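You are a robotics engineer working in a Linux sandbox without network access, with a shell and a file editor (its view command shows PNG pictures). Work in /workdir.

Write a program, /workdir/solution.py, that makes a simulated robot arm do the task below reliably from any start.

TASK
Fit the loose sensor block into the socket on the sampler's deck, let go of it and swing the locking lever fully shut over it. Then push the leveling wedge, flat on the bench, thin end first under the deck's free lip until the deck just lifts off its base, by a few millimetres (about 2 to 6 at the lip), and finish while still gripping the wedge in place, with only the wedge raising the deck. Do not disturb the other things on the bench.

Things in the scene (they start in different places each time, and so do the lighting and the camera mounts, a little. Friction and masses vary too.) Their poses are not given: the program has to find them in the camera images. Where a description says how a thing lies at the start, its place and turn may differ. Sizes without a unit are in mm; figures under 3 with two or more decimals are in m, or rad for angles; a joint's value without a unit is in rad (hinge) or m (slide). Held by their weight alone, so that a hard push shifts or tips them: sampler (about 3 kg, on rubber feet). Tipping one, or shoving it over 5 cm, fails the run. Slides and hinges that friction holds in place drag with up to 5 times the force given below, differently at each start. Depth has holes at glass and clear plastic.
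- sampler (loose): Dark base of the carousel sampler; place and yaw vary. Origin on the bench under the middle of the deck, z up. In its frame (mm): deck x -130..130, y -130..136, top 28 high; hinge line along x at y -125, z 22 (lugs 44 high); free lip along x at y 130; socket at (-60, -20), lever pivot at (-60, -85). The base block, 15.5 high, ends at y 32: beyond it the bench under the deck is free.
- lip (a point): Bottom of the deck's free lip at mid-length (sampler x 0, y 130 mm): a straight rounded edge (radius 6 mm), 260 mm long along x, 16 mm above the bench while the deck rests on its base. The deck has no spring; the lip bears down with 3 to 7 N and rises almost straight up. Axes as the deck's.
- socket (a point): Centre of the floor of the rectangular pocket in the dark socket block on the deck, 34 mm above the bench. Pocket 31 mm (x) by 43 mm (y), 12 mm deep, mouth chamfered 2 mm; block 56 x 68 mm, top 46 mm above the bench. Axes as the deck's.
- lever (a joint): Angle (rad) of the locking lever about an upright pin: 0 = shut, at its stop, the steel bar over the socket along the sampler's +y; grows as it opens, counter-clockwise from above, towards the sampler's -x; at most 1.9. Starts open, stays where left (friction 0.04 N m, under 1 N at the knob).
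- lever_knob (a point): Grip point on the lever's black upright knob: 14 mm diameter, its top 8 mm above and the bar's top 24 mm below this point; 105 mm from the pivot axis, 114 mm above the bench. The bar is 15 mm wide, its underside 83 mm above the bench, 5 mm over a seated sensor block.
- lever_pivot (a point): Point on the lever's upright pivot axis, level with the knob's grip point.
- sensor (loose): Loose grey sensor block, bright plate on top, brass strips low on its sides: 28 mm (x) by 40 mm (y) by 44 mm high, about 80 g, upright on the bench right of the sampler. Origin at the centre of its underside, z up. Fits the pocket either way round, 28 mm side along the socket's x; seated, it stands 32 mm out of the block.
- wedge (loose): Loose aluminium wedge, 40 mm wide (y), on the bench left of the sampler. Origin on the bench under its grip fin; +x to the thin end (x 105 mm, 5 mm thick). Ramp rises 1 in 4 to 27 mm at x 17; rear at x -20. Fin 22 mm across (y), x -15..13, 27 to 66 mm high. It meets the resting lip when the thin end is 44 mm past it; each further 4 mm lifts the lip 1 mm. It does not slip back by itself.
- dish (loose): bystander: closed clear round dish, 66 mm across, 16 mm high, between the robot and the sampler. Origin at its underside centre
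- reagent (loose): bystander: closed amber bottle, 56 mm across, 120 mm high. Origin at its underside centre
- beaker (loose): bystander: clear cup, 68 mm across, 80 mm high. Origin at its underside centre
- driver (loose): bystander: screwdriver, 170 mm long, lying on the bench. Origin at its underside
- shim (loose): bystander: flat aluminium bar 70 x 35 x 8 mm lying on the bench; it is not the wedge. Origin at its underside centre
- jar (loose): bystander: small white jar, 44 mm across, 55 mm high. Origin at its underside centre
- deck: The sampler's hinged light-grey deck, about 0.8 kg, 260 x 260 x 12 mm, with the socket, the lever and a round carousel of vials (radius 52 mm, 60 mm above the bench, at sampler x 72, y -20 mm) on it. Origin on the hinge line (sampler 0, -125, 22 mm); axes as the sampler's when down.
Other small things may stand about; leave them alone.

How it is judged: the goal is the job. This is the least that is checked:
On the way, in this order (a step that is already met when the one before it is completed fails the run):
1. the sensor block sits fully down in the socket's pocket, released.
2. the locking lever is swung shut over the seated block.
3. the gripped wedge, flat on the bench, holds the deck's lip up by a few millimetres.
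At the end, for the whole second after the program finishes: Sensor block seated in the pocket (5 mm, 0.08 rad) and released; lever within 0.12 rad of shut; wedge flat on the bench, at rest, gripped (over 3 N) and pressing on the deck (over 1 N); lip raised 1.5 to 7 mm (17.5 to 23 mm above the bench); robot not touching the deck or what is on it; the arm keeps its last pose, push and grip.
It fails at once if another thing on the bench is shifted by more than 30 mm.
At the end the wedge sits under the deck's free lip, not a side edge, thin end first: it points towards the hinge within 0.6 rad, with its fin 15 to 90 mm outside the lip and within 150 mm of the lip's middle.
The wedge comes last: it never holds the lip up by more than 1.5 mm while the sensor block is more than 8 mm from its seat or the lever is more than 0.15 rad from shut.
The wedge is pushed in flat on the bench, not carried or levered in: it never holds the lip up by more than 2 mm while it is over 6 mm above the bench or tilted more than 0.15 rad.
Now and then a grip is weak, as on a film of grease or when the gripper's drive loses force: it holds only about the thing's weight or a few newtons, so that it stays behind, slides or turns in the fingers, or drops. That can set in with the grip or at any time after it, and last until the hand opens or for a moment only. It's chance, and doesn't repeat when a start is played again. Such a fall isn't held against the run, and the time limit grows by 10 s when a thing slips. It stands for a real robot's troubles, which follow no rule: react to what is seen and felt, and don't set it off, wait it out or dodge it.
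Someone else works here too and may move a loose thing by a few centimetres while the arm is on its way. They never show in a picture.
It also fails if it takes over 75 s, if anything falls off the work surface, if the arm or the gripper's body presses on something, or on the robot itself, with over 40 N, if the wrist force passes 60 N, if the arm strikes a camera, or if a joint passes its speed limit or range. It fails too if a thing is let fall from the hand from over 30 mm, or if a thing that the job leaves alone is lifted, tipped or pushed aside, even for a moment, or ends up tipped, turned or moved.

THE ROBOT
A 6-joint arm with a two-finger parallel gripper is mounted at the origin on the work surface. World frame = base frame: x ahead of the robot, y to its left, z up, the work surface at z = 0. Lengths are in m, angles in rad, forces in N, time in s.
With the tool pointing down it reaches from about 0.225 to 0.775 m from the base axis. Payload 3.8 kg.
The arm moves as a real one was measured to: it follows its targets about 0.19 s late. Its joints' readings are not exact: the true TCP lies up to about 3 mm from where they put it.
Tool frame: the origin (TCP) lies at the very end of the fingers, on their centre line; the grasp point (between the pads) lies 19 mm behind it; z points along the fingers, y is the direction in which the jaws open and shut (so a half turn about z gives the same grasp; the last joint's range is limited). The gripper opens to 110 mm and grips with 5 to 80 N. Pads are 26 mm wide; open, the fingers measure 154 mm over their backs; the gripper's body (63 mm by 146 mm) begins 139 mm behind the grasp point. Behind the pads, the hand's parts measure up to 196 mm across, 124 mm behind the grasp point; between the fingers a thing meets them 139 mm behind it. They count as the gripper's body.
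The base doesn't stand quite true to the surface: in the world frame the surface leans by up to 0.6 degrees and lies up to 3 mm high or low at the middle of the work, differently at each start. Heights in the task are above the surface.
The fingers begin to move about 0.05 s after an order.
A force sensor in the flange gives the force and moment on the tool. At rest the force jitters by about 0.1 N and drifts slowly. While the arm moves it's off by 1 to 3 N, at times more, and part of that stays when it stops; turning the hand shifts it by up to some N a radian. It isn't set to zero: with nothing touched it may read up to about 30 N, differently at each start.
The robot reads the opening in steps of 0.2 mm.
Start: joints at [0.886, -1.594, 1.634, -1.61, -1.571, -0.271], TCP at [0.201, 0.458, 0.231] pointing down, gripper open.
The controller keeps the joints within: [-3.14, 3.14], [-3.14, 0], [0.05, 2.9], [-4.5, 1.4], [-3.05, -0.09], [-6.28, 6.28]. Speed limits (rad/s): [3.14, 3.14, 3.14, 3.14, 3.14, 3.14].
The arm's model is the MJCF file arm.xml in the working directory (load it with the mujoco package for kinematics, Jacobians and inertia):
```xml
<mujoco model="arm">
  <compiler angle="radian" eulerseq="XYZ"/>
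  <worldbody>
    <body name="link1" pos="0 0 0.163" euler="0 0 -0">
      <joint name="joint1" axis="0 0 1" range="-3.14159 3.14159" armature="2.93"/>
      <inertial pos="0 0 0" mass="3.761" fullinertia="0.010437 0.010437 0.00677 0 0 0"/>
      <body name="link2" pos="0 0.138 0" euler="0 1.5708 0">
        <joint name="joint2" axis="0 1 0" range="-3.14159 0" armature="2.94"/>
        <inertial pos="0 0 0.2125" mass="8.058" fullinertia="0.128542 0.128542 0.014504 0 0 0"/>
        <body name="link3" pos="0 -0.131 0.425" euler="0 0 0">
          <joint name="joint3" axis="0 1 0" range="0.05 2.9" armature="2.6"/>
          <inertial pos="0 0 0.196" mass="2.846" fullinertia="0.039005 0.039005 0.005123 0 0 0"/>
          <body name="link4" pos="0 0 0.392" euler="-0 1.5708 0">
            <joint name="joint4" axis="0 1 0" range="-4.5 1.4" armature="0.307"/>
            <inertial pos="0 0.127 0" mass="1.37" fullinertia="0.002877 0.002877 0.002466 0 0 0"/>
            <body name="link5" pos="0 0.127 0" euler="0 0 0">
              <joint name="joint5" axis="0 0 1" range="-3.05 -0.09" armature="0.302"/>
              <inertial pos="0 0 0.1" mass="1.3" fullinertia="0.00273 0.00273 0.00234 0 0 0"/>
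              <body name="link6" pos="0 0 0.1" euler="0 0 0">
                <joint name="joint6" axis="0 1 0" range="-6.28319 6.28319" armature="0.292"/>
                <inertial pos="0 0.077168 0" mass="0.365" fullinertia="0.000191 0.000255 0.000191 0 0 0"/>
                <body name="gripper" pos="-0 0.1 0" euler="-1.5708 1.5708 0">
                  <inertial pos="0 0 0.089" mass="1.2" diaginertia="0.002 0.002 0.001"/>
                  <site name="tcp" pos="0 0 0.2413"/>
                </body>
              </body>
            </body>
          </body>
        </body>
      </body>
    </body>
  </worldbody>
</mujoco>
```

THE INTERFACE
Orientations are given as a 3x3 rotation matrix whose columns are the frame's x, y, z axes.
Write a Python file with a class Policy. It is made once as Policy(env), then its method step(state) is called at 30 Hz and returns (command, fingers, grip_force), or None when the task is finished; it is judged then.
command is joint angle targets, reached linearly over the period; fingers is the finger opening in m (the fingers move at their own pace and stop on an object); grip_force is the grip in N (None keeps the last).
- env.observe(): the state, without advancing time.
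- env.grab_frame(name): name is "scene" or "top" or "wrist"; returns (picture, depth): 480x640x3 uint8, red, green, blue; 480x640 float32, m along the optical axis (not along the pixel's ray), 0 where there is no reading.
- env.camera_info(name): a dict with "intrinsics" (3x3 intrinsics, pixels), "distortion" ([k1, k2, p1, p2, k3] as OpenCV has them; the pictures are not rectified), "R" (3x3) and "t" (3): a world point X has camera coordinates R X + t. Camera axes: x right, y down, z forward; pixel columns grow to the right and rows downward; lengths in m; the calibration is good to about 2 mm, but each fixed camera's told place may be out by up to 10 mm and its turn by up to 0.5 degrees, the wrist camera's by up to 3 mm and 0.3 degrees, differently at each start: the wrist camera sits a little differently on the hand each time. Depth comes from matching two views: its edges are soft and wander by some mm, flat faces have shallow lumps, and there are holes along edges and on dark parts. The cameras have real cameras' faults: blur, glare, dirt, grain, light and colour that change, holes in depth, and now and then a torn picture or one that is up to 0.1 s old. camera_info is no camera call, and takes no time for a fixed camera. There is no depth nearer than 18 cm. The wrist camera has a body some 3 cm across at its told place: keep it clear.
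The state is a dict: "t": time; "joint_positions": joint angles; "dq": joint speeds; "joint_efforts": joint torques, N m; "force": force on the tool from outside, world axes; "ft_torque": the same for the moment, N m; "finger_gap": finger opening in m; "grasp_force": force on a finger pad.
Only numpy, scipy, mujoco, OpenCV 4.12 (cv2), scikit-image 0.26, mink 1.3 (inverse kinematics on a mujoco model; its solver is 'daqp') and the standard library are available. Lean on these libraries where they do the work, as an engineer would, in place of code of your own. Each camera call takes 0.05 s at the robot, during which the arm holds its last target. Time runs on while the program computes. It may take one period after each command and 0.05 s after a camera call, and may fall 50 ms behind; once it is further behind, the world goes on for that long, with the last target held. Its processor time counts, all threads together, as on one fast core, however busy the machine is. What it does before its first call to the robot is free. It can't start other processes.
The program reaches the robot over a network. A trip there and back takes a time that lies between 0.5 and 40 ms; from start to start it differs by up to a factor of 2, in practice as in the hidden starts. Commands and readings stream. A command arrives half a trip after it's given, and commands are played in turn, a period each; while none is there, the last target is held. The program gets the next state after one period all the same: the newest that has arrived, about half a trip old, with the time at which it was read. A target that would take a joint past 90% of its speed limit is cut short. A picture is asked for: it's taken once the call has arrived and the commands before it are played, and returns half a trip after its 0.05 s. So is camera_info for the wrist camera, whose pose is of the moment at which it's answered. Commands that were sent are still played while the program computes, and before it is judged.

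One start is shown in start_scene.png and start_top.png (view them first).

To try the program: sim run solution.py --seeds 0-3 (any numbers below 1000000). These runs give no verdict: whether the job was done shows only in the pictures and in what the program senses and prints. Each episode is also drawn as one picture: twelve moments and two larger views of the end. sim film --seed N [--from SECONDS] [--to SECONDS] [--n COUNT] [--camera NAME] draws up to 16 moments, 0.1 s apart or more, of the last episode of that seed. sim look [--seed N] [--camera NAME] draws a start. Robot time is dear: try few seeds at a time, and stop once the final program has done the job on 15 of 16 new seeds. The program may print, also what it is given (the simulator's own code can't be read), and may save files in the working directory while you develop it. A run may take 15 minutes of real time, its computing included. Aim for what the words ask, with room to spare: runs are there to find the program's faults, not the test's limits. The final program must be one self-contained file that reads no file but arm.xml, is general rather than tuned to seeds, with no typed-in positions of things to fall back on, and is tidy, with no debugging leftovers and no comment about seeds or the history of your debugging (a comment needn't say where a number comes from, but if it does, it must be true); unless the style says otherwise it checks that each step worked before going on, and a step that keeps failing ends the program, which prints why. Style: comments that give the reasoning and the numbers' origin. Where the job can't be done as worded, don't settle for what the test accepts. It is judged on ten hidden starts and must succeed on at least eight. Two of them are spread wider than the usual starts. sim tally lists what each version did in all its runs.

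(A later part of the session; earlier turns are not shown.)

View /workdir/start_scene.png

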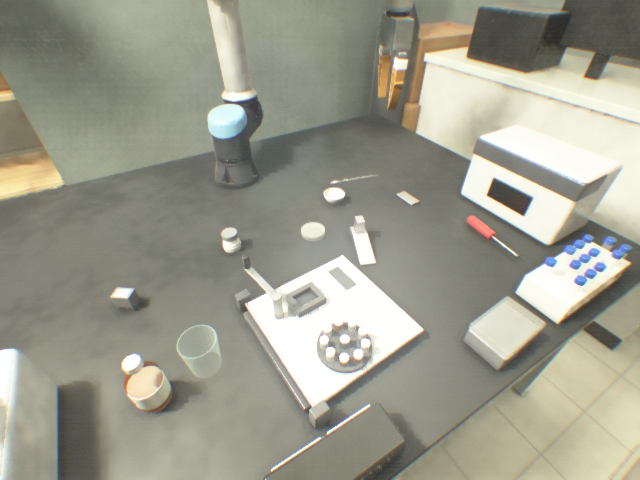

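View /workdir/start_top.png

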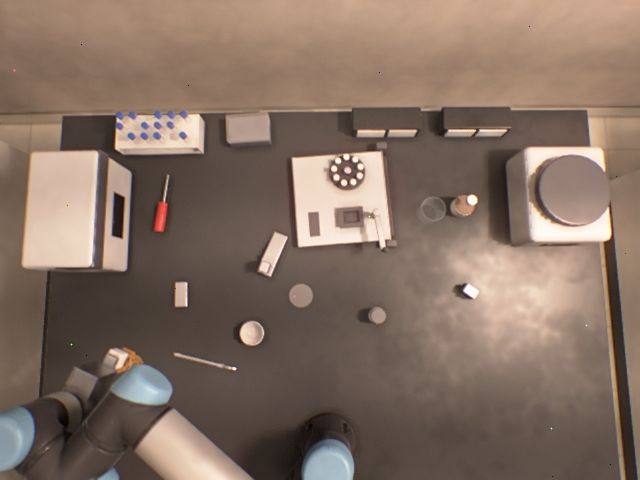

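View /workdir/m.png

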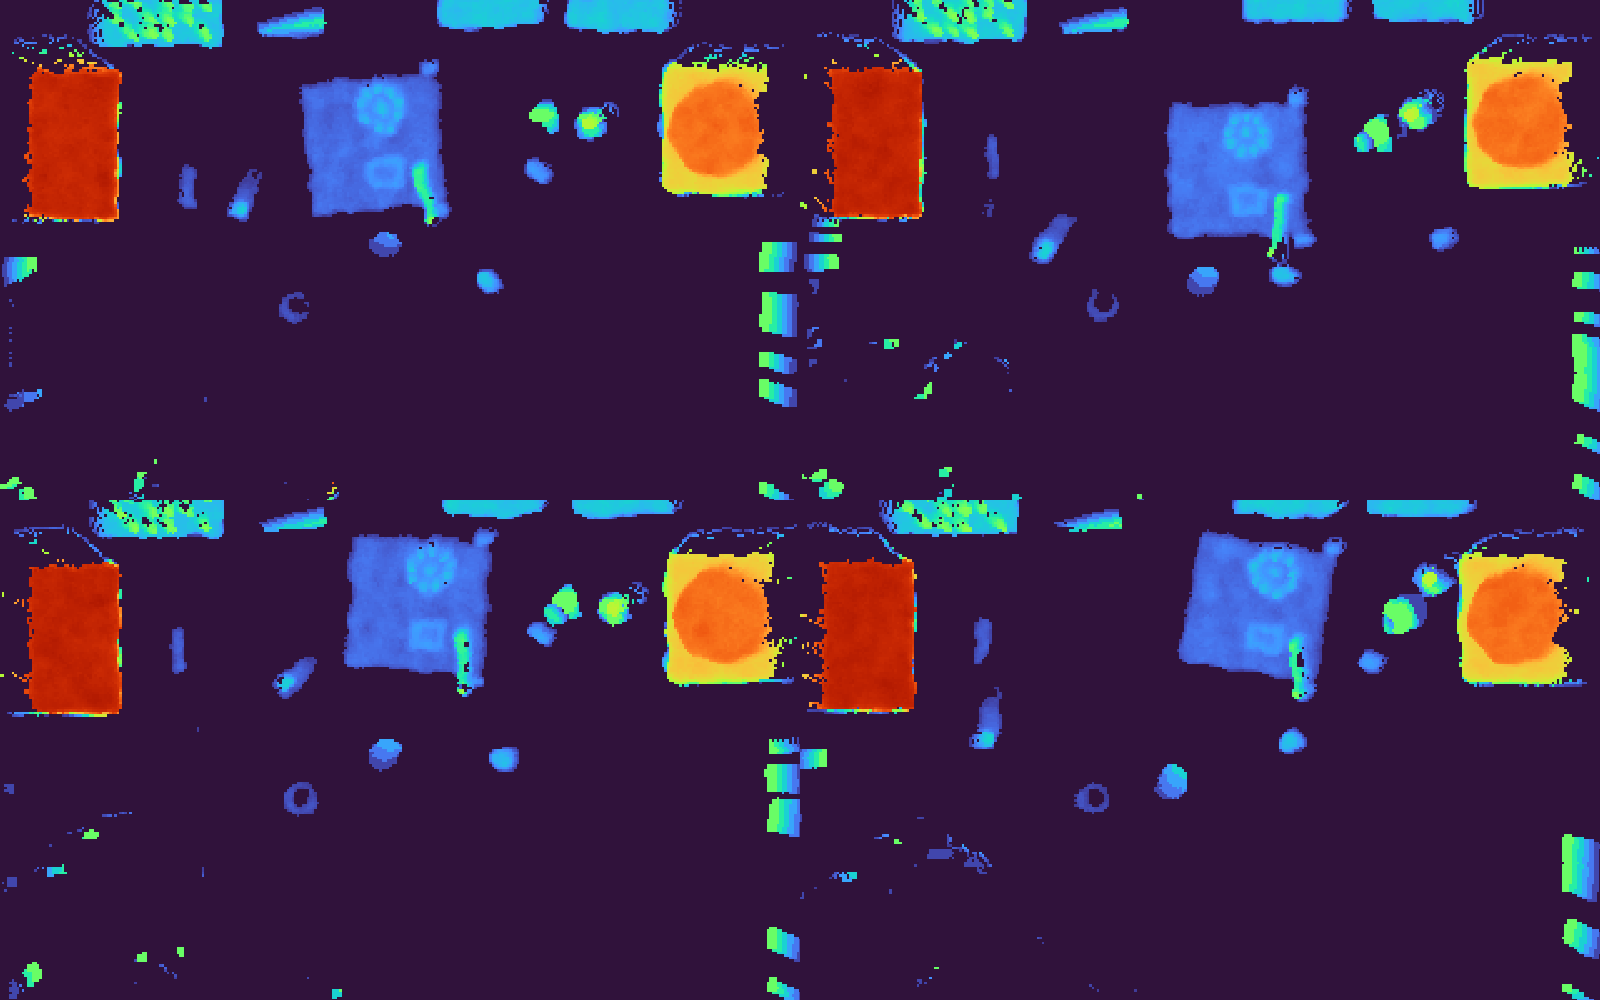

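```bash
cd /workdir && wc -l solution.py && grep -n DBG solution.py; awk 'length>130{print FILENAME": "FNR": "length}' solution.py; sed -n 1,420p solution.py
```

```bash
cd /workdir && sed -n 421,850p solution.py
```

```bash
cd /workdir && sed -n 851,1300p solution.py
```

```text
1258 solution.py
solution.py: 141: 136
solution.py: 229: 138
solution.py: 348: 141
solution.py: 388: 134
solution.py: 422: 139
solution.py: 854: 139
solution.py: 901: 134
solution.py: 978: 137
solution.py: 989: 133
solution.py: 1032: 149
solution.py: 1068: 132
solution.py: 1238: 146
"""Seat the sensor block, shut the lever over it, and wedge the deck up.

The top camera says roughly where things are. The wrist camera then measures each
thing just before it is touched: a depth match finds it, and the picture's edges
place it to some tenths of a millimetre. A held thing is measured in the same
picture as its goal, so the errors of the camera's mount and of the joints cancel.

A pose is (x, y, z, yaw, pitch) in m and rad. The hand's frame is the tool's turned
over, so that z is up: x runs along the pads, away from the wrist camera, and y
across the jaws. Shapes are written in mm, as the task gives them.
"""
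import cv2
import mink
import mujoco
import numpy as np
from scipy import ndimage, optimize

MM = 1e-3
DT = 1 / 30
DOWN = np.array([0.0, 0.0, -1.0])
FLIP = np.diag([1.0, -1.0, -1.0, 1.0])  # hand frame <-> tool frame

# From the task, in the sampler's frame.
SOCKET = np.array([-60, -20, 34]) * MM
POCKET_DEPTH = 12 * MM
PIVOT = np.array([-60, -85, 0]) * MM
KNOB_RADIUS = 105 * MM
LIP_Y, HINGE_Y, DECK_TOP = 130 * MM, -125 * MM, 28 * MM
# The wedge's thin end is 105 mm ahead of its origin, meets the lip 44 mm in, and lifts 1 in 4.
WEDGE_NOSE, WEDGE_MEETS, WEDGE_SLOPE = 105 * MM, 44 * MM, 0.25
LIFT = 4 * MM  # the middle of the 2 to 6 mm asked for

TRAVEL_Z = 0.15  # fingertips pass 28 mm over the tallest things, the knob and the bottle
GOOD_MATCH = 0.72


class Failure(Exception):
    """A step keeps failing: the program ends and prints why."""


class Retry(Exception):
    """This try at a step went wrong: look again and start the step over."""


# ---------------------------------------------------------------- geometry

def wrap(angle, period=2 * np.pi):
    return (angle + period / 2) % period - period / 2


def frame(x=0.0, y=0.0, z=0.0, yaw=0.0, pitch=0.0):
    """The 4x4 transform of a pose: turned about z, then about its own y."""
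    c, s, cp, sp = np.cos(yaw), np.sin(yaw), np.cos(pitch), np.sin(pitch)
    return np.array([[c * cp, -s, c * sp, x], [s * cp, c, s * sp, y], [-sp, 0, cp, z], [0, 0, 0, 1]])


def pose_of(T):
    return np.array([*T[:3, 3], np.arctan2(-T[0, 1], T[1, 1]), np.arctan2(-T[2, 0], T[2, 2])])


def hand_for(pose, held):
    """The hand's pose that puts a thing, held at `held`, at `pose`."""
    return pose_of(frame(*pose) @ np.linalg.inv(frame(*held)))


def apply(T, points):
    return np.asarray(points) @ T[:3, :3].T + T[:3, 3]


def within(T, points):
    """The points as seen from frame T."""
    return apply(np.linalg.inv(T), points)


def posed(poses, points):
    """The points placed at each of many poses: (poses, points, 3)."""
    x, y, z, yaw, pitch = np.asarray(poses, np.float32).T[:, :, None]
    px, py, pz = np.asarray(points, np.float32).T
    ahead, up = np.cos(pitch) * px + np.sin(pitch) * pz, np.cos(pitch) * pz - np.sin(pitch) * px
    c, s = np.cos(yaw), np.sin(yaw)
    return np.stack([x + c * ahead - s * py, y + s * ahead + c * py, z + up], -1)


def lattice(centre, reach, step):
    axes = [c + np.arange(-round(r / s), round(r / s) + 1) * s for c, r, s in zip(centre, reach, step)]
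    return np.stack(np.meshgrid(*axes, indexing="ij"), -1).reshape(-1, len(axes))


def box_distance(points, half_x, half_y):
    """Distance in plan from each point to a centred rectangle, negative inside it."""
    x, y = np.abs(points[..., 0]) - half_x, np.abs(points[..., 1]) - half_y
    return np.hypot(x.clip(0), y.clip(0)) + np.minimum(np.maximum(x, y), 0)


def finger_thickness(height):
    """A finger's thickness at a height over its tip, as measured in the wrist camera's picture."""
    return np.clip(5 * MM + 0.45 * height, 5 * MM, 44 * MM)


def hand_points(gap):
    """Points on the outside of the fingers, the gripper's body and the wrist camera, in the hand's frame."""
    fingers = [[x, side * (gap / 2 + finger_thickness(z)), z]
               for x in (-0.014, 0.014) for side in (-1, 1) for z in np.arange(0, 0.15, 0.02)]
    body = lattice((0, 0, 0.2), (0.032, 0.073, 0.042), (0.064 / 2, 0.073 / 2, 0.042))  # from the task
    camera = lattice((-0.08, 0, 0.222), (0.02, 0.04, 0.02), (0.02, 0.02, 0.02))
    return np.vstack([fingers, body, camera])


# ---------------------------------------------------------------- shapes (mm)

def patch(x0, x1, y0, y1, z, step):
    """A grid of points on a rectangle; z is a height or a function of x."""
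    x, y = np.meshgrid(np.linspace(x0, x1, round((x1 - x0) / step) + 1), np.linspace(y0, y1, round((y1 - y0) / step) + 1))
    return np.column_stack([x.ravel(), y.ravel(), z(x.ravel()) if callable(z) else np.full(x.size, z)])


def sides(x0, x1, y0, y1, z):
    """A rectangle's sides, anticlockwise: -y, +x, +y, -x."""
    corners = [np.array([x, y, z(x) if callable(z) else z], float) for x, y in ((x0, y0), (x1, y0), (x1, y1), (x0, y1))]
    return list(zip(corners, corners[1:] + corners[:1]))


def outline(x0, x1, y0, y1, z, step, grow):
    return np.vstack([np.linspace(a, b, max(2, round(np.linalg.norm(b - a) / step)), endpoint=False)
                      for a, b in sides(x0 - grow, x1 + grow, y0 - grow, y1 + grow, z)])


def edge_pieces(segments, length, bright_inside, wall=0):
    """Cut anticlockwise edges into pieces: centre, span along it, direction from bright to dark, and its wall.

    The wall is the outward direction and the height of a side face of the same shade as the top.
    """
    pieces = []
    for a, b in segments:
        along = (b - a) / np.linalg.norm(b - a)
        a, b = a + 2 * along, b - 2 * along  # blur rounds the corners
        n = max(2, round(np.linalg.norm(b - a) / length))
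        out = np.array([along[1], -along[0], 0]) / np.hypot(*along[:2])
        dark = out if bright_inside else -out
        # Edges show about 0.4 mm to their bright side, as measured in the wrist camera's pictures.
        pieces += [[(a + (b - a) * (i + 0.5) / n - 0.4 * dark) * MM, (b - a) / n * MM, dark, out + [0, 0, wall * MM]] for i in range(n)]
    return pieces


class Template:
    """What depth should show of a thing: points on its top faces and points in the air beside them.

    Both keep a margin from the edges, where depth is soft. Each group of points counts equally.
    """

    def __init__(self, surface, air, margin):
        groups = surface + air
        self.points = (np.vstack(groups) * MM).astype(np.float32)
        self.weight = np.concatenate([np.full(len(g), 1 / len(g) / len(groups), np.float32) for g in groups])
        self.n_surface = sum(map(len, surface))
        self.margin = margin * MM


class Block:
    """The sensor block resting with these sizes along x, y and z; the jaws close along y, `shift` mm off its middle."""
    turn_step = 0.04  # moves a corner by about 1 mm
    grip = 30.0

    def __init__(self, length, width, height, shift=0):
        self.size = (length, width, height)
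        self.width, self.top = width * MM, height * MM
        self.tip = min(17, height - 18) * MM  # at 17, the fingertips stay 5 mm over the socket when the block is 12 mm in
        self.in_hand = np.array([-shift * MM, 0, -self.tip, 0, 0])
        self.rough, self.fine = self.template(5), self.template(2)
        # The top face may be brighter or darker than its ground. The plate lies 4 mm inside it, as measured in the pictures.
        face = sides(-length / 2, length / 2, -width / 2, width / 2, height)
        plate = sides(4 - length / 2, length / 2 - 4, 4 - width / 2, width / 2 - 4, height) if height == 44 else []
        self.edges = np.array(edge_pieces(plate, 4, True) + edge_pieces(face, 8, True) + edge_pieces(face, 8, False))
        self.flats = patch(6 - length / 2, length / 2 - 5, 6 - width / 2, width / 2 - 6, height, 2) * MM
        self.sole = patch(-length / 2, length / 2, -width / 2, width / 2, 0, 12) * MM

    def template(self, margin):
        a, b, h = self.size
        face, step = (-a / 2, a / 2, -b / 2, b / 2, h), 2 * margin
        top = np.vstack([outline(*face, step, -margin), patch(-a / 5, a / 5, -b / 5, b / 5, h, step)])
        return Template([top], [outline(*face, step, margin)], margin)


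class Wedge:
    """The wedge, of which the ramp is in view up to x = `shown`."""
    grip = 40.0  # the fin is short and most of the wedge hangs out in front of it
    width, top = 22 * MM, 66 * MM
    tip = 35 * MM  # the pads cover most of the fin and stay 8 mm over the ramp
    in_hand = np.array([0, 0, -tip, np.pi, 0])  # the wrist camera rides over the thin end, where it sees the lip

    def __init__(self, shown):
        self.shown, self.turn_step = shown, 1.5 / shown
        self.rough, self.fine = self.template(5), self.template(2)
        right, nose, left, _ = sides(17, shown, -20, 20, self.ramp)
        flanks = sides(-20, 17, -20, 20, 27)[::2]
        self.edges = np.array(edge_pieces([right, left] + flanks + [nose] * (shown == 105), 8, True))
        self.flats = np.vstack([patch(-11, 8, -6, 6, 66, 2), patch(22, shown - 4, -15, 15, self.ramp, 4)]) * MM
        self.sole = patch(-20, 105, -20, 20, 0, 15) * MM

    @staticmethod
    def ramp(x):
        return 5 + (105 - x) * WEDGE_SLOPE

    def template(self, margin):
        fin, step = (-15, 13, -11, 11, 66), 2.5 * margin
        flanks = np.vstack([patch(17, min(85, self.shown), y, y, self.ramp, step) for y in (-20 - margin, 20 + margin)])
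        return Template([outline(*fin, step, -margin), patch(21, self.shown - 4, margin - 20, 20 - margin, self.ramp, 2 * step)],
                        [outline(*fin, step, margin), flanks], margin)


# The lip is round, so seen from above its outline lies level with its axis, 22 mm high.
LIP_EDGE = (np.array([130, 136.4, 22]), np.array([-130, 136.4, 22]))


class Sampler:
    turn_step = 0.012
    DECK, SOCKET_BLOCK, POCKET = (-130, 130, -100, 136, 28), (-88, -32, -54, 14, 46), (-75.5, -44.5, -41.5, 1.5, 46)

    def __init__(self):
        self.rough, self.fine = self.template(8), self.template(2.5)
        # The edges nearest the socket; the deck's side and its lip give the turn.
        self.edges = np.array(edge_pieces([sides(*self.DECK)[3], LIP_EDGE], 20, True) + edge_pieces(sides(*self.POCKET), 8, False)
                              + edge_pieces(sides(*self.SOCKET_BLOCK), 8, False, wall=18))
        self.bar = Template([patch(-5, 5, 15, 90, 90, 5)], [np.vstack([patch(x, x, 20, 90, 90, 5) for x in (-10, 10)])], 2.5)

    def template(self, margin):
        step = 2.5 * margin
        inner, outer = (outline(*self.DECK, 4 * step, grow) for grow in (-margin, margin))
        return Template([inner[inner[:, 1] > -90], patch(-110, 110, 45, 115, 28, 35), outline(*self.SOCKET_BLOCK, step, -min(margin, 6))],
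                        [outer[outer[:, 1] > -90], outline(*self.SOCKET_BLOCK, step, margin)], margin)


class Lip:
    """The deck's free end: all that the wrist camera sees of the sampler from over the wedge."""
    turn_step = 0.012
    END = (-130, 130, 85, 136, 28)

    def __init__(self):
        self.rough, self.fine = self.template(8), self.template(2.5)
        self.edges = np.array(edge_pieces(sides(*self.END)[1::2] + [LIP_EDGE], 12, True))

    def template(self, margin):
        inner, outer = (outline(*self.END, 8, grow) for grow in (-margin - 1, margin))
        return Template([inner], [outer[outer[:, 1] > 90]], margin)


# ---------------------------------------------------------------- seeing

class View:
    """One rectified picture with its depth, and the bench as this view sees it.

    `bench` takes points given with heights over the bench to the world. Fitting it in
    each view takes out the bench's lean and most of the camera's error in height.
    """

    def __init__(self, picture, depth, info, hand=None, sideways=0.0):
        K, distortion = np.asarray(info["intrinsics"], float), np.asarray(info["distortion"], float)
        maps = cv2.initUndistortRectifyMap(K, distortion, None, K, depth.shape[::-1], cv2.CV_32FC1)
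        self.picture = cv2.remap(picture, *maps, cv2.INTER_LINEAR)
        self.grey = cv2.GaussianBlur(cv2.cvtColor(self.picture, cv2.COLOR_RGB2GRAY).astype(np.float32), (0, 0), 0.7)
        self.depth = cv2.remap(cv2.medianBlur(depth, 3), *maps, cv2.INTER_NEAREST)  # the median fills one-pixel holes
        R, t = np.asarray(info["R"], float), np.asarray(info["t"], float)
        if hand is not None:
            t = t + R @ hand[:3, 1] * sideways  # the wrist camera's known error across the jaws
        self.eye, self.P, self.unproject = -R.T @ t, K @ np.column_stack([R, t]), np.linalg.inv(K @ R)
        self.hand = hand
        self.bench = self.fit_bench()

    def rays(self, rows, columns):
        return np.column_stack([columns, rows, np.ones(len(rows))]) @ self.unproject.T

    def cloud(self, stride, keep=True):
        rows, columns = (i * stride for i in np.nonzero(((self.depth > 0) & keep)[::stride, ::stride]))
        return self.eye + self.rays(rows, columns) * self.depth[rows, columns, None]

    def fit_bench(self):
        pts = self.cloud(6)
        pts = pts[(np.abs(pts[:, 2]) < 0.025) & (pts[:, 0] > 0.1)]
        if len(pts) < 100:
            raise Retry("the camera does not show the bench")
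        A = np.column_stack([pts[:, :2], np.ones(len(pts))])
        plane = np.array([0, 0, np.percentile(pts[:, 2], 10)])
        for band in (0.010, 0.006, 0.004, 0.003):
            on = np.abs(A @ plane - pts[:, 2]) < band
            plane = np.linalg.lstsq(A[on], pts[on, 2], rcond=None)[0]
        bench = np.eye(4)
        bench[2, [0, 1, 3]] = plane
        return bench

    def things(self):
        """Points of whatever stands on the bench, with heights over it; the fingers are left out."""
        steep = cv2.morphologyEx(self.depth, cv2.MORPH_GRADIENT, np.ones((3, 3))) > 0.02  # smeared between two surfaces
        pts = self.cloud(2, ~steep)
        local = within(self.hand, pts)
        pts = within(self.bench, pts[(local[:, 2] < -0.015) | (box_distance(local, 0.025, 0.1) > 0)])
        return pts[pts[:, 2] > 0.005]

    def finger_offset(self):
        """Where the middle of the wide open jaws appears across the hand: the camera's error that way."""
        x, y, z = within(self.hand, self.cloud(1)).T
        pads = y[(np.abs(x) < 0.008) & (np.abs(np.abs(y) - 0.055) < 0.008) & (z > 0.015) & (z < 0.04)]
        left, right = pads[pads > 0], pads[pads < 0]
        return (np.median(left) + np.median(right)) / 2 if min(len(left), len(right)) > 50 else 0.0

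    def warmth(self, base, points):
        """How much redder than blue the picture is at the points: high on brass, near 0 on grey."""
        u, v, _ = self.project(base, points[None])
        red, _, blue = cv2.remap(self.picture, u, v, cv2.INTER_LINEAR)[0].mean(0)
        return (red - blue) / (red + blue + 1)

    def project(self, base, points):
        P = (self.P @ base).astype(np.float32)
        h = points.astype(np.float32, copy=False) @ P[:, :3].T + P[:, 3]
        return h[..., 0] / h[..., 2], h[..., 1] / h[..., 2], h[..., 2]

    def behind(self, base, points):
        """How far behind each point (an m x n x 3 array) the seen surface lies, and whether one is seen."""
        u, v, z = self.project(base, points)
        depth = cv2.remap(self.depth, u, v, cv2.INTER_NEAREST)
        return depth - z, depth > 0

    def score(self, template, base, poses, tol):
        """Agreement with depth, 0 to 1, of each pose. Points that are hidden or in holes count about half."""
        scores, n = [], template.n_surface
        for i in range(0, len(poses), 1000):
            r, seen = self.behind(base, posed(poses[i:i + 1000], template.points))
            r /= np.float32(tol)
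            solid = np.where(seen[:, :n] & (r[:, :n] > -3), 1 / (1 + (r[:, :n] ** 2) ** 2), 0.4)
            air = np.where(seen[:, n:] & (r[:, n:] > -2), np.clip(r[:, n:] - 0.3, 0, 1), 0.6)
            scores.append(solid @ template.weight[:n] + air @ template.weight[n:])
        return np.concatenate(scores)

    def match(self, template, base, pose, reach, step, tol):
        """The best pose of a lattice and its score. The margins make the peak flat, so take its middle."""
        poses = lattice(pose, reach, step)
        s = self.score(template, base, poses, tol)
        near = (np.abs(poses - poses[s.argmax()]) < 3.1 * np.asarray(step)).all(1)
        weight = np.exp((s - s.max()) / 0.01) * near
        return weight @ poses / weight.sum(), s.max()

    def snap_to_edges(self, thing, base, pose):
        """Shift and turn a pose, in its own plane, until the thing's edges lie on steps in brightness."""
        across = np.arange(-28, 29) / 4  # mm
        centre, span, dark, wall = thing.edges.transpose(1, 0, 2).copy()
        # Where a wall faces the camera, the outline is at its foot.
        facing = ((within(base @ frame(*pose), self.eye) - centre)[:, :2] * wall[:, :2]).sum(1) > 0
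        centre[:, 2] -= wall[:, 2] * facing
        pts = (centre[:, None] + np.linspace(-0.4, 0.4, 7)[:, None] * span[:, None])[:, :, None] + across[:, None] * MM * dark[:, None, None]
        u, v, _ = self.project(base @ frame(*pose), pts)
        profile = ndimage.map_coordinates(self.grey, [v, u], order=1, cval=np.nan).mean(1)
        fall = np.nan_to_num(-np.gradient(profile, across, axis=1)).clip(0)  # grey levels per mm
        r, seen = (a[0] for a in self.behind(base, posed([pose], thing.edges[:, 0])))
        fall[seen & (r < -0.008)] = 0  # hidden by something nearer
        # Strong edges count little more than weak ones. Grain and soft shadows stay under about 2.5 levels per mm.
        strength = fall / (fall + 8)

        # All edges vote together first, so that a shadow or a neighbouring edge can't win.
        A = np.column_stack([dark[:, :2], np.cross(centre / MM, dark)[:, 2]])  # a piece's move across itself
        scale = np.array([1, 1, thing.turn_step])
        moves = lattice((0, 0, 0), 3.5 * scale, 0.5 * scale)
        index = np.clip(np.rint(4 * moves @ A.T).astype(int) + 28, 6, 50)
        rows = np.arange(len(A))
        best = (strength[rows, index].mean(1) - 0.001 * ((moves / scale) ** 2).sum(1)).argmax()

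        # Then least squares on each piece's own peak within 1.5 mm of the vote.
        step = fall[rows[:, None], index[best, :, None] + np.arange(-6, 7)].argmax(1) - 6
        peak = index[best] + step
        ok = (fall[rows, peak] > 2.5) & (np.abs(step) < 6)
        if ok.sum() < 6:
            return pose
        weight = strength[rows, peak][ok]
        hold = np.diag(0.2 / scale)  # keeps any direction that no visible edge pins down
        A, b = np.vstack([A[ok] * weight[:, None], hold]), np.r_[across[peak[ok]] * weight, hold @ moves[best]]
        move = optimize.least_squares(lambda d: A @ d - b, moves[best], loss="soft_l1", f_scale=0.3, x_scale=scale).x
        return pose + np.r_[frame(*pose)[:3, :2] @ move[:2] * MM, move[2], 0]

    def level(self, thing, base, pose):
        """Correct a pose's height and pitch to the depth of the thing's flat faces."""
        pts = posed([pose], thing.flats)
        r, seen = (a[0] for a in self.behind(base, pts))
        ok = seen & (np.abs(r) < 0.004)
        if ok.sum() < 20:
            return pose
        world = apply(base, pts[0, ok])
        world += (world - self.eye) * (r / self.project(base, pts)[2][0])[ok, None]
        local = within(base @ frame(*pose), world)
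        rise = local[:, 2] - thing.flats[ok, 2]
        lift, slope = optimize.least_squares(lambda c: (c[0] + c[1] * local[:, 0] - rise) / MM, [0, 0], loss="soft_l1", f_scale=0.5).x
        # Pitch about the faces, so that they stay where they were found.
        z = thing.flats[:, 2].mean()
        return pose_of(frame(*pose) @ frame(z=z + lift, pitch=-slope) @ frame(z=-z))

    def search(self, thing, points, height, spread, cell, z=0.0, count=1):
        """The best few rough (pose, score) of a thing, tried at every turn wherever something has its height."""
        xy = np.unique(np.rint(points[np.abs(points[:, 2] - height) < spread, :2] / cell), axis=0) * cell
        if not len(xy):
            return []
        yaws = np.arange(0, 2 * np.pi, 7 * thing.turn_step)
        poses = np.zeros((len(xy) * len(yaws), 5))
        poses[:, :2], poses[:, 2], poses[:, 3] = np.repeat(xy, len(yaws), 0), z, np.tile(yaws, len(xy))
        tol = 0.008 if self.hand is None else 0.004  # the fixed cameras' depth is twice as rough
        scores, found = self.score(thing.rough, self.bench, poses, tol), []
        while len(found) < count and scores.max() > 0:
            best = poses[scores.argmax()]
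            found.append(self.match(thing.rough, self.bench, best, (0.009, 0.009, 0, 0.1, 0), (0.003, 0.003, 1, 0.025, 1), tol))
            scores[np.hypot(*(poses[:, :2] - best[:2]).T) < 0.04] = 0
        return sorted(found, key=lambda f: -f[1])

    def locate(self, thing, pose, reach, turn):
        """Pose and score of a thing that stands near `pose`, level with the bench."""
        coarse, t = thing.rough.margin, thing.turn_step
        pose, _ = self.match(thing.rough, self.bench, pose, (reach, reach, 0, turn, 0), (coarse, coarse, 1, 4 * t, 1), 0.005)
        for _ in range(2):
            pose, score = self.match(thing.fine, self.bench, pose, (0.006, 0.006, 0, 5 * t, 0), (0.0015, 0.0015, 1, t, 1), 0.003)
        return self.snap_to_edges(thing, self.bench, pose), score

    def between_jaws(self, thing):
        """Pose in the hand of the thing between the jaws, which may have slid or turned, and its score."""
        pose, hand = thing.in_hand, self.hand
        best, score = self.match(thing.fine, hand, pose, (0.006, 0.004, 0.004, 0, 0), (0.001, 0.001, 0.001, 1, 1), 0.002)
```

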